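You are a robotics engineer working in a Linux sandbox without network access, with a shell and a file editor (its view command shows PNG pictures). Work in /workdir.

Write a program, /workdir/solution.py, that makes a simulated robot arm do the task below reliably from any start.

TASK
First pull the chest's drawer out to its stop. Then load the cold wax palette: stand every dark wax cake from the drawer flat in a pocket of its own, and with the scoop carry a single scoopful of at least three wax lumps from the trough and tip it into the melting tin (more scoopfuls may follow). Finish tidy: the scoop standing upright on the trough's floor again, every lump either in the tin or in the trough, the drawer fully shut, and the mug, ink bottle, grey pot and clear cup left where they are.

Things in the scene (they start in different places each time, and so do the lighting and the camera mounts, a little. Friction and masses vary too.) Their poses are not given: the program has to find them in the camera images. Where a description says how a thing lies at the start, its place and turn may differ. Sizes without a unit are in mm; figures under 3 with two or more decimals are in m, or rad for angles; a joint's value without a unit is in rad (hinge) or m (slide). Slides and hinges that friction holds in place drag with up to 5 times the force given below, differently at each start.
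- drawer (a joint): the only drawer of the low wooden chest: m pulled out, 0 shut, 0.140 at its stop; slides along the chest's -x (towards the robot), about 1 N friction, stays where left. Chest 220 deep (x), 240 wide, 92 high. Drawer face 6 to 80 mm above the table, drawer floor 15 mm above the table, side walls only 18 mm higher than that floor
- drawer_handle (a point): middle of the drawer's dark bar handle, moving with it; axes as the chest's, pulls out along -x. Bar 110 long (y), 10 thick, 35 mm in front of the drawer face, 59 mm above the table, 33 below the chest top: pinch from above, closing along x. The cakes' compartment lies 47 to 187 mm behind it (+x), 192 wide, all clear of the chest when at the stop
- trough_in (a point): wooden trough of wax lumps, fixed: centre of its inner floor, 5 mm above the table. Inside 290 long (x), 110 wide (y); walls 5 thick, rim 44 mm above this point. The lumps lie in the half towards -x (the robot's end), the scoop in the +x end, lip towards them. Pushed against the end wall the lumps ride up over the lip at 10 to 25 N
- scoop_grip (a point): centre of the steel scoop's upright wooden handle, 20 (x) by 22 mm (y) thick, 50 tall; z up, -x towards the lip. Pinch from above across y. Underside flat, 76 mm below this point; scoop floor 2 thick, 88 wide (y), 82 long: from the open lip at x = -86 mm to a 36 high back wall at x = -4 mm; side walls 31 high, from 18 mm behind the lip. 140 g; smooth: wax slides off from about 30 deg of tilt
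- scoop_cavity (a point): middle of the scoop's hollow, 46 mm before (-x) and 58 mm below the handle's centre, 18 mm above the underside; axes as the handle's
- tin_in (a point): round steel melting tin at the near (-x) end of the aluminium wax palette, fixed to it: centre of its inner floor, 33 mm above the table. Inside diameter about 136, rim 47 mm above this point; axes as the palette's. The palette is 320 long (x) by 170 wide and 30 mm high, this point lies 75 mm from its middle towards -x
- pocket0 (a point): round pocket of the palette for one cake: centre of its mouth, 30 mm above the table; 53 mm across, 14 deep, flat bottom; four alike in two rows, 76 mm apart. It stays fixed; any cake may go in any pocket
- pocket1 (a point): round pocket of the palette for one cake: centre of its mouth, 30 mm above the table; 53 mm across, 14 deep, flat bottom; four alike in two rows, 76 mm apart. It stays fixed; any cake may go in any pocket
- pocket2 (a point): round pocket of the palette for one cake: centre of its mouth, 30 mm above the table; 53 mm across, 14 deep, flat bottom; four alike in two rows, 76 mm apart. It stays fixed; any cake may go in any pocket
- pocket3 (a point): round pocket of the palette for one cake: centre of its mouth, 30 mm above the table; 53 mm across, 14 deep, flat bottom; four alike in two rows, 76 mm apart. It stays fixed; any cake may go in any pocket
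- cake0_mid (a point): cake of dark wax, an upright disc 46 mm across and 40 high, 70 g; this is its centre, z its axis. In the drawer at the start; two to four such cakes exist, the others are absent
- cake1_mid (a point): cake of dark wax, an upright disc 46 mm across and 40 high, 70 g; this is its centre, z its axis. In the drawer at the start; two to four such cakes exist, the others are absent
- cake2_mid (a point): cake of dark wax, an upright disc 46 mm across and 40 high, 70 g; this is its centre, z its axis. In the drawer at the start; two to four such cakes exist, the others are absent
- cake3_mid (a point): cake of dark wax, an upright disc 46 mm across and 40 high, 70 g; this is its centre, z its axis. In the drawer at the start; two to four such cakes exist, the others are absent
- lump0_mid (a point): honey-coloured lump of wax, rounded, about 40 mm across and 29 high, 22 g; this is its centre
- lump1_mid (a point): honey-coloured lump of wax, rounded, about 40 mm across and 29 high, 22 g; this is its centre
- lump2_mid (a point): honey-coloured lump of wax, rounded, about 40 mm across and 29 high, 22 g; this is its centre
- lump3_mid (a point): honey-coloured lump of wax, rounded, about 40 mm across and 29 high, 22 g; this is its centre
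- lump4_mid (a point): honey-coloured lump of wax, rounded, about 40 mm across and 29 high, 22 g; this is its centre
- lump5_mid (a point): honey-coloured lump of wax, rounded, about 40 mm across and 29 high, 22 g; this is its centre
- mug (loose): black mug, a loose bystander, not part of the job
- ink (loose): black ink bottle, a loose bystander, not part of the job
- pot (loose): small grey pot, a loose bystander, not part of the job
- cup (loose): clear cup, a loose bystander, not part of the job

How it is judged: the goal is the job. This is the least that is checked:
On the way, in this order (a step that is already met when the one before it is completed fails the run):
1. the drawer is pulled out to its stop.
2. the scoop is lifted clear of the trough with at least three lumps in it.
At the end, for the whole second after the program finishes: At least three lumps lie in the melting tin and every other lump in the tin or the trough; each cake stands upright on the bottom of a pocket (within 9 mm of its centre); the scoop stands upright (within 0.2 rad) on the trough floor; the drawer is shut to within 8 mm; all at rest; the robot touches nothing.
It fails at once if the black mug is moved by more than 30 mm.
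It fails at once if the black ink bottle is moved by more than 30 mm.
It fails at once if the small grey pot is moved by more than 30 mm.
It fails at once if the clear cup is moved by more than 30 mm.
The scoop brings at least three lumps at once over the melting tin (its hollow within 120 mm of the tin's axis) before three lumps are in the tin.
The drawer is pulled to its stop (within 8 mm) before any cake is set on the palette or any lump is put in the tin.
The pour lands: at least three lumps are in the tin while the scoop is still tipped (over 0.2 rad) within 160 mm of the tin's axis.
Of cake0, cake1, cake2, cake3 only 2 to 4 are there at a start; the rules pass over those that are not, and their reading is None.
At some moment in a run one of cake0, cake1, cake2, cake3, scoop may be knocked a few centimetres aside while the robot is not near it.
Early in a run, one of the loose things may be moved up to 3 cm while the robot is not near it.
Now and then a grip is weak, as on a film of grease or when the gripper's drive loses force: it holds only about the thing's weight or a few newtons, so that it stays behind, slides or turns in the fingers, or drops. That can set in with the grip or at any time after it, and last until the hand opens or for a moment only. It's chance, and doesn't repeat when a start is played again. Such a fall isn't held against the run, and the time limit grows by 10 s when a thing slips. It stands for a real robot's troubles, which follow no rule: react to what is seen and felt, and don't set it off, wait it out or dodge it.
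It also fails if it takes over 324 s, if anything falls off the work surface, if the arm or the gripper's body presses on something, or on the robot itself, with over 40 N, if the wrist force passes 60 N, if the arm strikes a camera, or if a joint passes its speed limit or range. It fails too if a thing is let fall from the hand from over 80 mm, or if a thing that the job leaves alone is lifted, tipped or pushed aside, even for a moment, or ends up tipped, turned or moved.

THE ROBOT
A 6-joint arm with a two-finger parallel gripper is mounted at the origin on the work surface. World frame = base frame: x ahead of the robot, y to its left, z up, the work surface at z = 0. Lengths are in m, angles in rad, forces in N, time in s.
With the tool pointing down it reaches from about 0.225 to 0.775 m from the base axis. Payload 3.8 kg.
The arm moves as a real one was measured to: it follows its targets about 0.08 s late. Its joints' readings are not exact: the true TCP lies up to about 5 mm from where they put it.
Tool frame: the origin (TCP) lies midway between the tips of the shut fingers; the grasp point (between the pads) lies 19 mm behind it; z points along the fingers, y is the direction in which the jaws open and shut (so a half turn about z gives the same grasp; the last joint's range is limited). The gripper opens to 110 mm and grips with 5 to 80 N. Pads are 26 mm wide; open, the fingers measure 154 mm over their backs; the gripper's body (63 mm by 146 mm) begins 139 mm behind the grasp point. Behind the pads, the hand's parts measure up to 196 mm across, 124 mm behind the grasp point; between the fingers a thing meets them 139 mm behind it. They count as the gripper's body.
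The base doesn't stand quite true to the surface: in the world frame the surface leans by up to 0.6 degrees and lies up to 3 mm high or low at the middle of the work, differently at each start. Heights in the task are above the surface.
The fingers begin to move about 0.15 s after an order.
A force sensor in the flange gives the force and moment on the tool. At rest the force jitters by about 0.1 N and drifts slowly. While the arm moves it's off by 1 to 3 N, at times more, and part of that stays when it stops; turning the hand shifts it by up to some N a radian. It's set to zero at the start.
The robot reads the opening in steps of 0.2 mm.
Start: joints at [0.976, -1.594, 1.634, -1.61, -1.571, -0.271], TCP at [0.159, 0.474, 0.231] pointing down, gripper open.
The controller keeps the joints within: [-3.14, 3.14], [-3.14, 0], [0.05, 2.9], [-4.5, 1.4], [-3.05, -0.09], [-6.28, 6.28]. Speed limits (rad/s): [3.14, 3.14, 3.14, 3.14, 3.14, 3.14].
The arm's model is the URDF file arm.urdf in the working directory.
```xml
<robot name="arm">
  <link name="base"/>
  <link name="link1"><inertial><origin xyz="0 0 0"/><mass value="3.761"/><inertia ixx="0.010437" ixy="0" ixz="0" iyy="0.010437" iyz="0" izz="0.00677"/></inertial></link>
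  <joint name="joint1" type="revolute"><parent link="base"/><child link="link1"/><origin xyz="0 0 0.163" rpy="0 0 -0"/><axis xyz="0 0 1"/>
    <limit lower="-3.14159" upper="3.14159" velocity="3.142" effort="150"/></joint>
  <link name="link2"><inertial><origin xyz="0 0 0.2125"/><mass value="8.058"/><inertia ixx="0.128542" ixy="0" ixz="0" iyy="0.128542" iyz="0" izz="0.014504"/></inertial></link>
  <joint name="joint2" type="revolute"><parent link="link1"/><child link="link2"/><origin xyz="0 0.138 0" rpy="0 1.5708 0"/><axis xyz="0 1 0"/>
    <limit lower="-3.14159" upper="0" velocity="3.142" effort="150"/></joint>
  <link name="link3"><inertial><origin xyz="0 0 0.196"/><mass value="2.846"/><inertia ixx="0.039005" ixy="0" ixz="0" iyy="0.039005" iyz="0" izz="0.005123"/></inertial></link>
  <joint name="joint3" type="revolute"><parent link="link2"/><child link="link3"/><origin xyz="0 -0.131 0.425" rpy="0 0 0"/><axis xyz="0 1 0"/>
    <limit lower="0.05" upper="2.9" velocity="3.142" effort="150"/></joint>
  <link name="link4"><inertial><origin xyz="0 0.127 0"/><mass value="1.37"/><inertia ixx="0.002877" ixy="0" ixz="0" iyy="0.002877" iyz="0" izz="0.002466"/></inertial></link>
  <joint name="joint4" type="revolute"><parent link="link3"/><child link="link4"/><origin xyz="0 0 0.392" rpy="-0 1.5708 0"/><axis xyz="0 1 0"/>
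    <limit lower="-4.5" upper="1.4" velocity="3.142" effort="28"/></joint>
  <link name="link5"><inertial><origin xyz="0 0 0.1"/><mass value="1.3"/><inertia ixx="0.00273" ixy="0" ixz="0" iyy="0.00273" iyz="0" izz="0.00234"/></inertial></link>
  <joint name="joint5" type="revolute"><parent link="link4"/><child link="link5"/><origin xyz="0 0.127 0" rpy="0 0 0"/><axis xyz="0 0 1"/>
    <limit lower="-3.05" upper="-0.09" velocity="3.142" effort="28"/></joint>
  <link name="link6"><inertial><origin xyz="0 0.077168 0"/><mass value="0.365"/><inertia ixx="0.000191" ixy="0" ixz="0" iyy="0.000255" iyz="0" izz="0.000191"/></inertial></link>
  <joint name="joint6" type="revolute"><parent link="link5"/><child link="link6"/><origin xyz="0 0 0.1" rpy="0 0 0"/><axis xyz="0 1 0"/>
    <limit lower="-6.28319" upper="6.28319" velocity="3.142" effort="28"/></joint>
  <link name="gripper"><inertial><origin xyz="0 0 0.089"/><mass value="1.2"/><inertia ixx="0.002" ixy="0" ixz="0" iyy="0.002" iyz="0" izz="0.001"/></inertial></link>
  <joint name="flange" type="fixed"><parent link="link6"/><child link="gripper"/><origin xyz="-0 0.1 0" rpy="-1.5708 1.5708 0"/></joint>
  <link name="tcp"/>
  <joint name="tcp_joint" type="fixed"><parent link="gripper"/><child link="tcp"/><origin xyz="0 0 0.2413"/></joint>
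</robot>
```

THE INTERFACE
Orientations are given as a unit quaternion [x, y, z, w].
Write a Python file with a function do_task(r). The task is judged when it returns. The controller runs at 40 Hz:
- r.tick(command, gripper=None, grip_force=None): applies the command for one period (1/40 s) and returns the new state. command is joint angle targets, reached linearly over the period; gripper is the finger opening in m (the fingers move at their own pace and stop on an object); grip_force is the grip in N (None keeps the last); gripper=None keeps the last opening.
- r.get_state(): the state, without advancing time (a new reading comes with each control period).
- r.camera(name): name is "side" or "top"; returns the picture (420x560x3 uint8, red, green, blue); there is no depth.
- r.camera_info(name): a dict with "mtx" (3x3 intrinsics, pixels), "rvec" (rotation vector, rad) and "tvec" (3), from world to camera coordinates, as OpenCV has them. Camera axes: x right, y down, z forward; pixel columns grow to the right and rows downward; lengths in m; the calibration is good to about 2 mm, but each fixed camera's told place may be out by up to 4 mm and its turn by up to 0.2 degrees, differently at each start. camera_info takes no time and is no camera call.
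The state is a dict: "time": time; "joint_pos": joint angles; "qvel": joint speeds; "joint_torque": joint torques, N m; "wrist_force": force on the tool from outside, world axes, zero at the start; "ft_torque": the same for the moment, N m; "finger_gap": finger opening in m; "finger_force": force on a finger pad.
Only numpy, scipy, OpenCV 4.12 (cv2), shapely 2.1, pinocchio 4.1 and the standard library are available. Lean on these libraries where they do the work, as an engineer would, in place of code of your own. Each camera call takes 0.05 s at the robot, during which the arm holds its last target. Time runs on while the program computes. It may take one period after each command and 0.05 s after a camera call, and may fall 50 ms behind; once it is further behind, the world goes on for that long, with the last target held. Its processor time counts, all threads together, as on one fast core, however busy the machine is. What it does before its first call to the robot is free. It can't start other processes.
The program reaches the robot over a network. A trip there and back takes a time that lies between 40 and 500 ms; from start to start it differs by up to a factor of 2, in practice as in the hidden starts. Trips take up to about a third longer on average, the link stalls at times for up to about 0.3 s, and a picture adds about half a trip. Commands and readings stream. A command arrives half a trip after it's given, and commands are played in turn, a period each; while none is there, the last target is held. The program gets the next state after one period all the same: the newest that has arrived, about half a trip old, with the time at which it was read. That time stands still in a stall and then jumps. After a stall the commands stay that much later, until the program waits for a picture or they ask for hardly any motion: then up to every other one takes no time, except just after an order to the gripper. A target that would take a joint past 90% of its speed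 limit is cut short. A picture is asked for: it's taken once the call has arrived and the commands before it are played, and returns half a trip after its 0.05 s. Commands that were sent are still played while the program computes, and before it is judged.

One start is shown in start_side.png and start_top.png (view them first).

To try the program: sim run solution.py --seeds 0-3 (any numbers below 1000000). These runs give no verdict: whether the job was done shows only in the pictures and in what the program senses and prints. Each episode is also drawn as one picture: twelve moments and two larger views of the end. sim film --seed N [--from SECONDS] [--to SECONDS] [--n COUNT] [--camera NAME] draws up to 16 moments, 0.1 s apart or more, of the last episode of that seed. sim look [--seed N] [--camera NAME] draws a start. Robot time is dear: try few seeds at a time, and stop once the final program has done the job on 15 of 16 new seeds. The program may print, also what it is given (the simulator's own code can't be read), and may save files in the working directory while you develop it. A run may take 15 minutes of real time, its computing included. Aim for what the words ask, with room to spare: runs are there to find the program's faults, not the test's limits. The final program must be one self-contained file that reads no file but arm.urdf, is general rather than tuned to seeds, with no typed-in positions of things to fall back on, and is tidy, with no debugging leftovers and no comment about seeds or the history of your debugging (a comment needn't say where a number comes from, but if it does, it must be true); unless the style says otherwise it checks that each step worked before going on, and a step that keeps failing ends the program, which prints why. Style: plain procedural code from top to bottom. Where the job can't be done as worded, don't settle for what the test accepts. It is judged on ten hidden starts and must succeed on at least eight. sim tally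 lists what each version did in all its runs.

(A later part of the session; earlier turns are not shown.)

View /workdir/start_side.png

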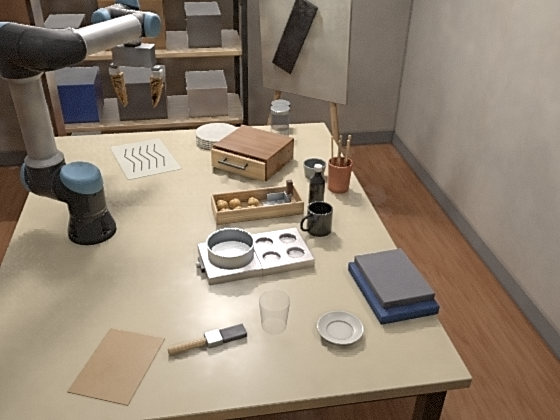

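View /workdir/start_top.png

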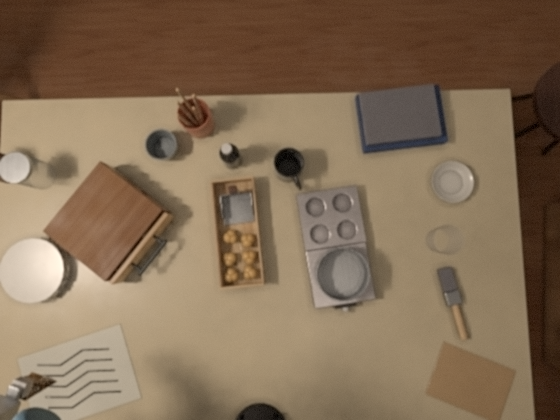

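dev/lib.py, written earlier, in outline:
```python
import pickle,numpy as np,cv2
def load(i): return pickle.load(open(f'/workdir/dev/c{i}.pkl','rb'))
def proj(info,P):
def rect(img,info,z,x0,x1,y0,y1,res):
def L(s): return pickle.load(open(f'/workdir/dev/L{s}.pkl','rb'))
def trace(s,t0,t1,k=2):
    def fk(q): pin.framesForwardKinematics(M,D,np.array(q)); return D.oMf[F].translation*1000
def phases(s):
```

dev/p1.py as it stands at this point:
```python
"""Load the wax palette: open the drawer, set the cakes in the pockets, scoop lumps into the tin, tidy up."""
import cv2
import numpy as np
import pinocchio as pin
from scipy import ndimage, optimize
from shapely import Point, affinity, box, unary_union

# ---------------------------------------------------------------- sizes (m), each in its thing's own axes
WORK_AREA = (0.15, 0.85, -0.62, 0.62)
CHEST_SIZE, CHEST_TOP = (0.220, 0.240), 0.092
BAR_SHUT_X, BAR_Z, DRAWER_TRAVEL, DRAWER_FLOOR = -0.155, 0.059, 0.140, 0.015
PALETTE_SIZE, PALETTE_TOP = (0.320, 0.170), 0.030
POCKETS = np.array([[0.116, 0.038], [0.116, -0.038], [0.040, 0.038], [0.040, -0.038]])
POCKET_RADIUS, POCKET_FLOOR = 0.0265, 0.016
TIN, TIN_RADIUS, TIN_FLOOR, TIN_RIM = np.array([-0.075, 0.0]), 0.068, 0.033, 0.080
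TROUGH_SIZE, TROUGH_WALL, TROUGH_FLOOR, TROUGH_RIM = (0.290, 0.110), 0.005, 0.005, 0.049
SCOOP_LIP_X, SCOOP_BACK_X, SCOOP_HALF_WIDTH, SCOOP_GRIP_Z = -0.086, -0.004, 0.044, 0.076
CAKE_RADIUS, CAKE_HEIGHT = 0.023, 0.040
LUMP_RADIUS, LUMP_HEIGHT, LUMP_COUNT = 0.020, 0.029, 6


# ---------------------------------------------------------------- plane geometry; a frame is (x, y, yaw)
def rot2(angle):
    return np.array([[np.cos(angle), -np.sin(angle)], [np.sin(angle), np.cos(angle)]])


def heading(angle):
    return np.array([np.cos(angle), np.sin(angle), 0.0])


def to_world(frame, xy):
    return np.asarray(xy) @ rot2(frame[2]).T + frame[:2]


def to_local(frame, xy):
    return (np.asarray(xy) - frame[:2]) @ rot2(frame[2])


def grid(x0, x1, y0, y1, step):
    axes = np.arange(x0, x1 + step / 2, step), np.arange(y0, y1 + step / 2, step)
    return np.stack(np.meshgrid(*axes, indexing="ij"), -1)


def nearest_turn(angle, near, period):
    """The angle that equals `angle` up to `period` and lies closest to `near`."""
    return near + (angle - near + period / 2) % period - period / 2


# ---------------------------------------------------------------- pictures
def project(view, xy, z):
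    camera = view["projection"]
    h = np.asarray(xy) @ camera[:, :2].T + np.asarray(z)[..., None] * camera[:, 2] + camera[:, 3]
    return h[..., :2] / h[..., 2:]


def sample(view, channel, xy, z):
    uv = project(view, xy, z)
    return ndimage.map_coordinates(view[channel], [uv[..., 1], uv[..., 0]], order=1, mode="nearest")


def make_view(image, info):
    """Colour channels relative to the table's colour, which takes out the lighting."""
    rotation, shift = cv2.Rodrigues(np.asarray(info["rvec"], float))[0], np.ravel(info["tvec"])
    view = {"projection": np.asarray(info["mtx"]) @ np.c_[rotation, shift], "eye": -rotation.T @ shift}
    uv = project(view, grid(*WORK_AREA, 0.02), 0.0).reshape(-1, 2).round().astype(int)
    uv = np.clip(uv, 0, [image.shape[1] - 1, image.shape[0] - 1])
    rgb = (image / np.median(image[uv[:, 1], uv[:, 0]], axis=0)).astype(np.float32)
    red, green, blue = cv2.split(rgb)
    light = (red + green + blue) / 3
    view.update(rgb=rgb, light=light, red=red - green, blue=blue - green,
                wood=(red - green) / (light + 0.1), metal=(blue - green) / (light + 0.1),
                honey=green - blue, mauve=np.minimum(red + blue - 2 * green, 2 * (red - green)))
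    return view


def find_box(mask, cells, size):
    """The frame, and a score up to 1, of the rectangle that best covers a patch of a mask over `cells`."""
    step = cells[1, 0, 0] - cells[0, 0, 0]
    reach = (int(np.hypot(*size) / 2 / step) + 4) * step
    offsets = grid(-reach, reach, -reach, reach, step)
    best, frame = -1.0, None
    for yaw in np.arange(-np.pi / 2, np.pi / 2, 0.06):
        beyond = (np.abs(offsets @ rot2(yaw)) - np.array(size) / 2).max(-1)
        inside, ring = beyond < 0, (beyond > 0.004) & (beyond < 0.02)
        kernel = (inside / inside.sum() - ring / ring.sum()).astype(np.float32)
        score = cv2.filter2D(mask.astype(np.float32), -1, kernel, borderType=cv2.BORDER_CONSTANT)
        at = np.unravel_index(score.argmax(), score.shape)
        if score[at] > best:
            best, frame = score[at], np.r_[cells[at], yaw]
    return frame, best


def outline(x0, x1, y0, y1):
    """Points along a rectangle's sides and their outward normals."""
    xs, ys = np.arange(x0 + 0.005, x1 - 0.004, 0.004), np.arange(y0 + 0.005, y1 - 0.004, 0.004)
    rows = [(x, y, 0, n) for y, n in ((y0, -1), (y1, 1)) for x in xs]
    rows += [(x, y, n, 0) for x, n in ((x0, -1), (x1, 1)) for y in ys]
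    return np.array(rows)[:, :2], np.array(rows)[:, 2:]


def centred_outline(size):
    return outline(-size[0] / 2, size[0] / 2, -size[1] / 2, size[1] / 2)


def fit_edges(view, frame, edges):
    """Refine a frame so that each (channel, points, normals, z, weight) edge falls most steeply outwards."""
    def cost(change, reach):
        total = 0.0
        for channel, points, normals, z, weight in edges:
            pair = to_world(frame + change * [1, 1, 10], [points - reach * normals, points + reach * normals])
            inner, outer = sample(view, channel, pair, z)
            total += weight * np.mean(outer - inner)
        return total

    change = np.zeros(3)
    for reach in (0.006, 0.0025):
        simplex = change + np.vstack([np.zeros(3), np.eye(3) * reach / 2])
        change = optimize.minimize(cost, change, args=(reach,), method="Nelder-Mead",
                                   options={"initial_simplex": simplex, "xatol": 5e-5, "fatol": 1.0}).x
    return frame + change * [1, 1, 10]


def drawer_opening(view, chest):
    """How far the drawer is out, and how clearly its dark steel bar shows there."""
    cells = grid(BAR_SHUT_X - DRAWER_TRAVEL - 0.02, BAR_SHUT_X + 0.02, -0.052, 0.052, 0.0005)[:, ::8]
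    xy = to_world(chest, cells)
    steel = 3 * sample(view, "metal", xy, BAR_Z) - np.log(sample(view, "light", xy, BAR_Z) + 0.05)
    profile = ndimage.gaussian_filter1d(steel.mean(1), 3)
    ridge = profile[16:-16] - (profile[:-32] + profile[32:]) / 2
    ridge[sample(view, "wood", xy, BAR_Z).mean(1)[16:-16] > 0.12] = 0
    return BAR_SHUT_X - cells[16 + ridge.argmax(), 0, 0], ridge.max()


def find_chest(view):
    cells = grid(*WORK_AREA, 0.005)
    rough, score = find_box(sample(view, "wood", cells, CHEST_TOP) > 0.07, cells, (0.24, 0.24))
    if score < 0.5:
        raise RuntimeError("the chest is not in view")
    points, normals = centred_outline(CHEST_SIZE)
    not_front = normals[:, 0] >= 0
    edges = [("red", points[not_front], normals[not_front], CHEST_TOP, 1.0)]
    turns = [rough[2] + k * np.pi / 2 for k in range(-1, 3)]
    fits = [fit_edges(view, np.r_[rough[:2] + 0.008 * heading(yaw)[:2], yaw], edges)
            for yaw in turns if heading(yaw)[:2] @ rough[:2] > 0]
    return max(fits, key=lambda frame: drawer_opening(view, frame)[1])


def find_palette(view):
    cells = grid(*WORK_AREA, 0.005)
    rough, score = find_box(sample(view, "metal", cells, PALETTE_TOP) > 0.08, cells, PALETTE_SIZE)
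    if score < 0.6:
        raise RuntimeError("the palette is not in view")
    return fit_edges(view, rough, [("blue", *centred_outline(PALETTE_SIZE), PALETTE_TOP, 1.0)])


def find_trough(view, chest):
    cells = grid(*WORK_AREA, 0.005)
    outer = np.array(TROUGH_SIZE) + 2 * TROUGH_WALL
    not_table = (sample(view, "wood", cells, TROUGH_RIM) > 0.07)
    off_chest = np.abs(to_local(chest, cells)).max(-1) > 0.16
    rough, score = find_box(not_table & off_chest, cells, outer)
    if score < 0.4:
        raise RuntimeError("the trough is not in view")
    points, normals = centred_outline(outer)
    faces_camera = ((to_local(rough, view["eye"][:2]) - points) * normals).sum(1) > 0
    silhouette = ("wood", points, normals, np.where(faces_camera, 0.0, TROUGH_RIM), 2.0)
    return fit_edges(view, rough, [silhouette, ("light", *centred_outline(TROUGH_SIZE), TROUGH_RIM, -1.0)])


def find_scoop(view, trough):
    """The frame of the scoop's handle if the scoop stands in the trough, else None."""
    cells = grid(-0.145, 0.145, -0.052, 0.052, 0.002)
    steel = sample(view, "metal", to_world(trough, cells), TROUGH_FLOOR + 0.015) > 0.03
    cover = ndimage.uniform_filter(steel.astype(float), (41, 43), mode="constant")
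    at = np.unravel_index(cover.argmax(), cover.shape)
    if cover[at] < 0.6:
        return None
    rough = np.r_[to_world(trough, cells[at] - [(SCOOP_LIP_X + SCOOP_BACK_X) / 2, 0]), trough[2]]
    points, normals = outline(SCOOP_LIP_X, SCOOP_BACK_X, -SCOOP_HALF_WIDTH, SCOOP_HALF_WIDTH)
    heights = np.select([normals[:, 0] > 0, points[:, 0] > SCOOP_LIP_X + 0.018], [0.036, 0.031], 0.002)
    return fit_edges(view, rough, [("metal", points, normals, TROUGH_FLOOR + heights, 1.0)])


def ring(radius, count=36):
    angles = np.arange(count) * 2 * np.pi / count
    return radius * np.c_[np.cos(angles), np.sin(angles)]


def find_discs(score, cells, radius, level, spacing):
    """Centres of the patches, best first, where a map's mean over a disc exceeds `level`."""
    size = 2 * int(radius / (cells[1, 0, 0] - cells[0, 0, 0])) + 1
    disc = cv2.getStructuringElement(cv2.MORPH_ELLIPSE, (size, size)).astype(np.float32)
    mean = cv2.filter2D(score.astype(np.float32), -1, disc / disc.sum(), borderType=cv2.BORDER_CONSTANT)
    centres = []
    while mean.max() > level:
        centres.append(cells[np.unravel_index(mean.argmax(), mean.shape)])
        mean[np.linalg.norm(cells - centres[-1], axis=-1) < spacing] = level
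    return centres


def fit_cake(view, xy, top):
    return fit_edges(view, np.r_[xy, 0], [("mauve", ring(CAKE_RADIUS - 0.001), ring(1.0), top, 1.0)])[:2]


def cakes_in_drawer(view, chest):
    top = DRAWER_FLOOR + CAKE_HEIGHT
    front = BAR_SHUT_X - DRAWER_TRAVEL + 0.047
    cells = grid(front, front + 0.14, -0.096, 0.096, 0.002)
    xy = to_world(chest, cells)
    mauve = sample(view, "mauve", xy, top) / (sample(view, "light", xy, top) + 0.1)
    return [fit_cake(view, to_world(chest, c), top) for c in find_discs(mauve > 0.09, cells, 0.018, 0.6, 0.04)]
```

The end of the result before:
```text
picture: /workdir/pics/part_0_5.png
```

```bash
cd /workdir; cat > dev/t4.py <<'E'
import sys,time;sys.path.insert(0,'dev')
from lib import *
from p1 import *
V=[]
for i in (0,1,6,10,13,18):
    d=load(i); V.append(make_view(np.mean(d['top'],0),d['top_info']))
for s,js in ((4,(1,5,11)),(5,(1,6,12))):
    d=L(s)
    for j in js: V.append(make_view(np.mean([d['ims'][2*j][2],d['ims'][2*j+1][2]],0),d['top']))
o=[]
for v in V:
    uv=project(v,grid(.25,.75,-.45,.35,0.0025)[::-1,::-1],.03).astype(np.float32)
    g=lambda a: cv2.remap(a,uv[...,0],uv[...,1],cv2.INTER_LINEAR)
    f=lambda a,k: cv2.applyColorMap(np.clip(k*g(a),0,255).astype(np.uint8),cv2.COLORMAP_JET)[...,::-1]
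    o.append(np.hstack([g(v['rgb'])*170,f(v['honey']/(v['light']+.3),255/.3),f(v['mauve']/(v['light']+.1),255/.3)]))
cv2.imwrite('dev/t.png',np.clip(np.hstack([np.vstack(o[:6]),np.vstack(o[6:])]),0,255).astype(np.uint8)[...,::-1])
E
python3 dev/t4.py
```

View /workdir/dev/t.png

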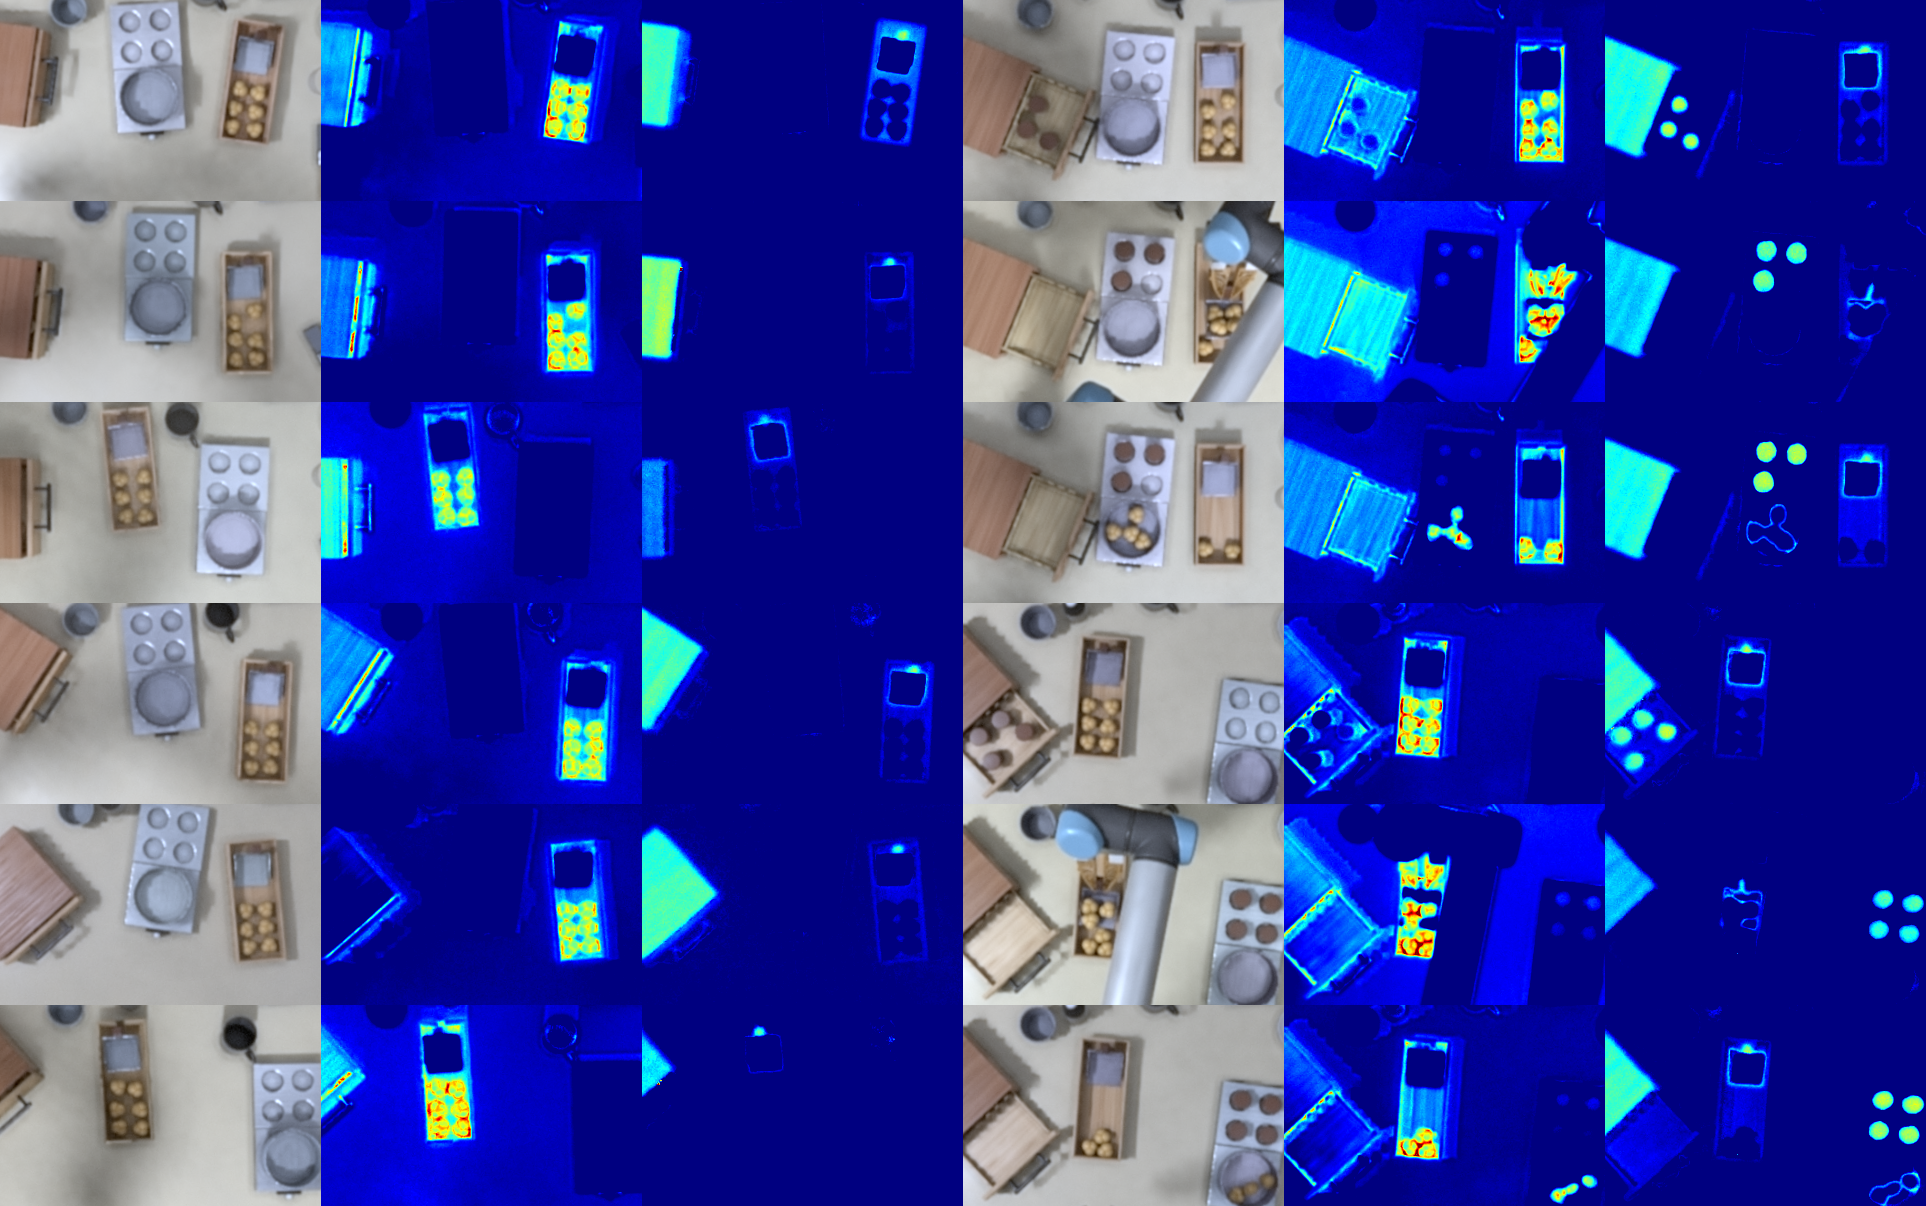

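```bash
cd /workdir; python3 - <<'E'
s=open('dev/p1.py').read()
s=s.replace('''    rgb = (image / np.median(image[uv[:, 1], uv[:, 0]], axis=0)).astype(np.float32)
''','''    table = image[uv[:, 1], uv[:, 0]] + 1.0
    rgb = (image / np.median(table / table[:, 1:2], axis=0) / np.median(table[:, 1])).astype(np.float32)
''')
open('dev/p1.py','w').write(s)
E
cat > dev/t4.py <<'E'
import sys,time;sys.path.insert(0,'dev')
from lib import *
from p1 import *
np.set_printoptions(precision=3,suppress=True,linewidth=200)
V=[]
for i in range(24):
    d=load(i); v=make_view(np.mean(d['top'],0),d['top_info']); c=find_chest(v); V.append((v,find_trough(v,c),find_palette(v)))
for s,js in ((4,(9,11,12)),(5,(10,12,13))):
    d=L(s)
    for j in js: V.append((make_view(np.mean([d['ims'][2*j][2],d['ims'][2*j+1][2]],0),d['top']),*V[s][1:]))
cells=grid(.2,.8,-.5,.15,0.002)
for k in (0,.3,.5,.7):
  for c0 in (0.3,1,5):
    res=[]
    for v,tr,p in V:
        v['h']=(v['honey']-k*v['red'])/(v['light']+c0)*(0.7+c0)
        m=cv2.GaussianBlur(sample(v,'h',cells,0.03),(0,0),3.5)
        m[~((np.abs(to_local(tr,cells))<[.145,.055]).all(-1)|(np.linalg.norm(to_local(p,cells)-TIN,axis=-1)<.068))]=0
        pk=[]
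        for _ in range(7):
            at=np.unravel_index(m.argmax(),m.shape); pk.append(m[at]); m[np.linalg.norm(cells-cells[at],axis=-1)<.028]=0
        res.append(pk[5:])
    res=np.array(res); print(k,c0,res[:24,0].min(),res[:24,1].max(),res[24:,0],res[24:,1])
E
python3 dev/t4.py
```

```text
0 0.3 0.1417276 0.19627382 [0.157 0.157 0.158 0.176 0.172 0.173] [0.14  0.14  0.141 0.159 0.159 0.159]
0 1 0.14748882 0.1827122 [0.144 0.143 0.144 0.141 0.138 0.138] [0.14  0.14  0.139 0.138 0.135 0.137]
0 5 0.14910828 0.16369596 [0.154 0.154 0.153 0.143 0.143 0.139] [0.126 0.125 0.126 0.141 0.128 0.138]
0.3 0.3 0.1088045 0.15407047 [0.109 0.109 0.11  0.136 0.132 0.133] [0.107 0.108 0.105 0.125 0.126 0.122]
0.3 1 0.11374575 0.14369301 [0.108 0.108 0.107 0.105 0.106 0.107] [0.107 0.094 0.104 0.104 0.102 0.102]
0.3 5 0.11539178 0.12071669 [0.119 0.119 0.118 0.113 0.112 0.108] [0.088 0.087 0.087 0.108 0.093 0.105]
0.5 0.3 0.08685747 0.12600498 [0.088 0.088 0.089 0.107 0.106 0.106] [0.08  0.083 0.081 0.102 0.103 0.099]
0.5 1 0.0912983 0.11836626 [0.086 0.087 0.086 0.083 0.08  0.082] [0.078 0.07  0.071 0.08  0.077 0.079]
0.5 5 0.09291411 0.0938651 [0.096 0.095 0.095 0.091 0.09  0.088] [0.063 0.061 0.062 0.078 0.073 0.084]
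0.7 0.3 0.06521401 0.09849048 [0.06  0.06  0.059 0.08  0.075 0.079] [0.056 0.051 0.057 0.079 0.06  0.076]
0.7 1 0.06819324 0.09246294 [0.065 0.065 0.064 0.061 0.057 0.059] [0.043 0.041 0.042 0.061 0.054 0.056]
0.7 5 0.07044705 0.07267926 [0.072 0.072 0.071 0.066 0.065 0.067] [0.042 0.04  0.036 0.059 0.054 0.057]
```

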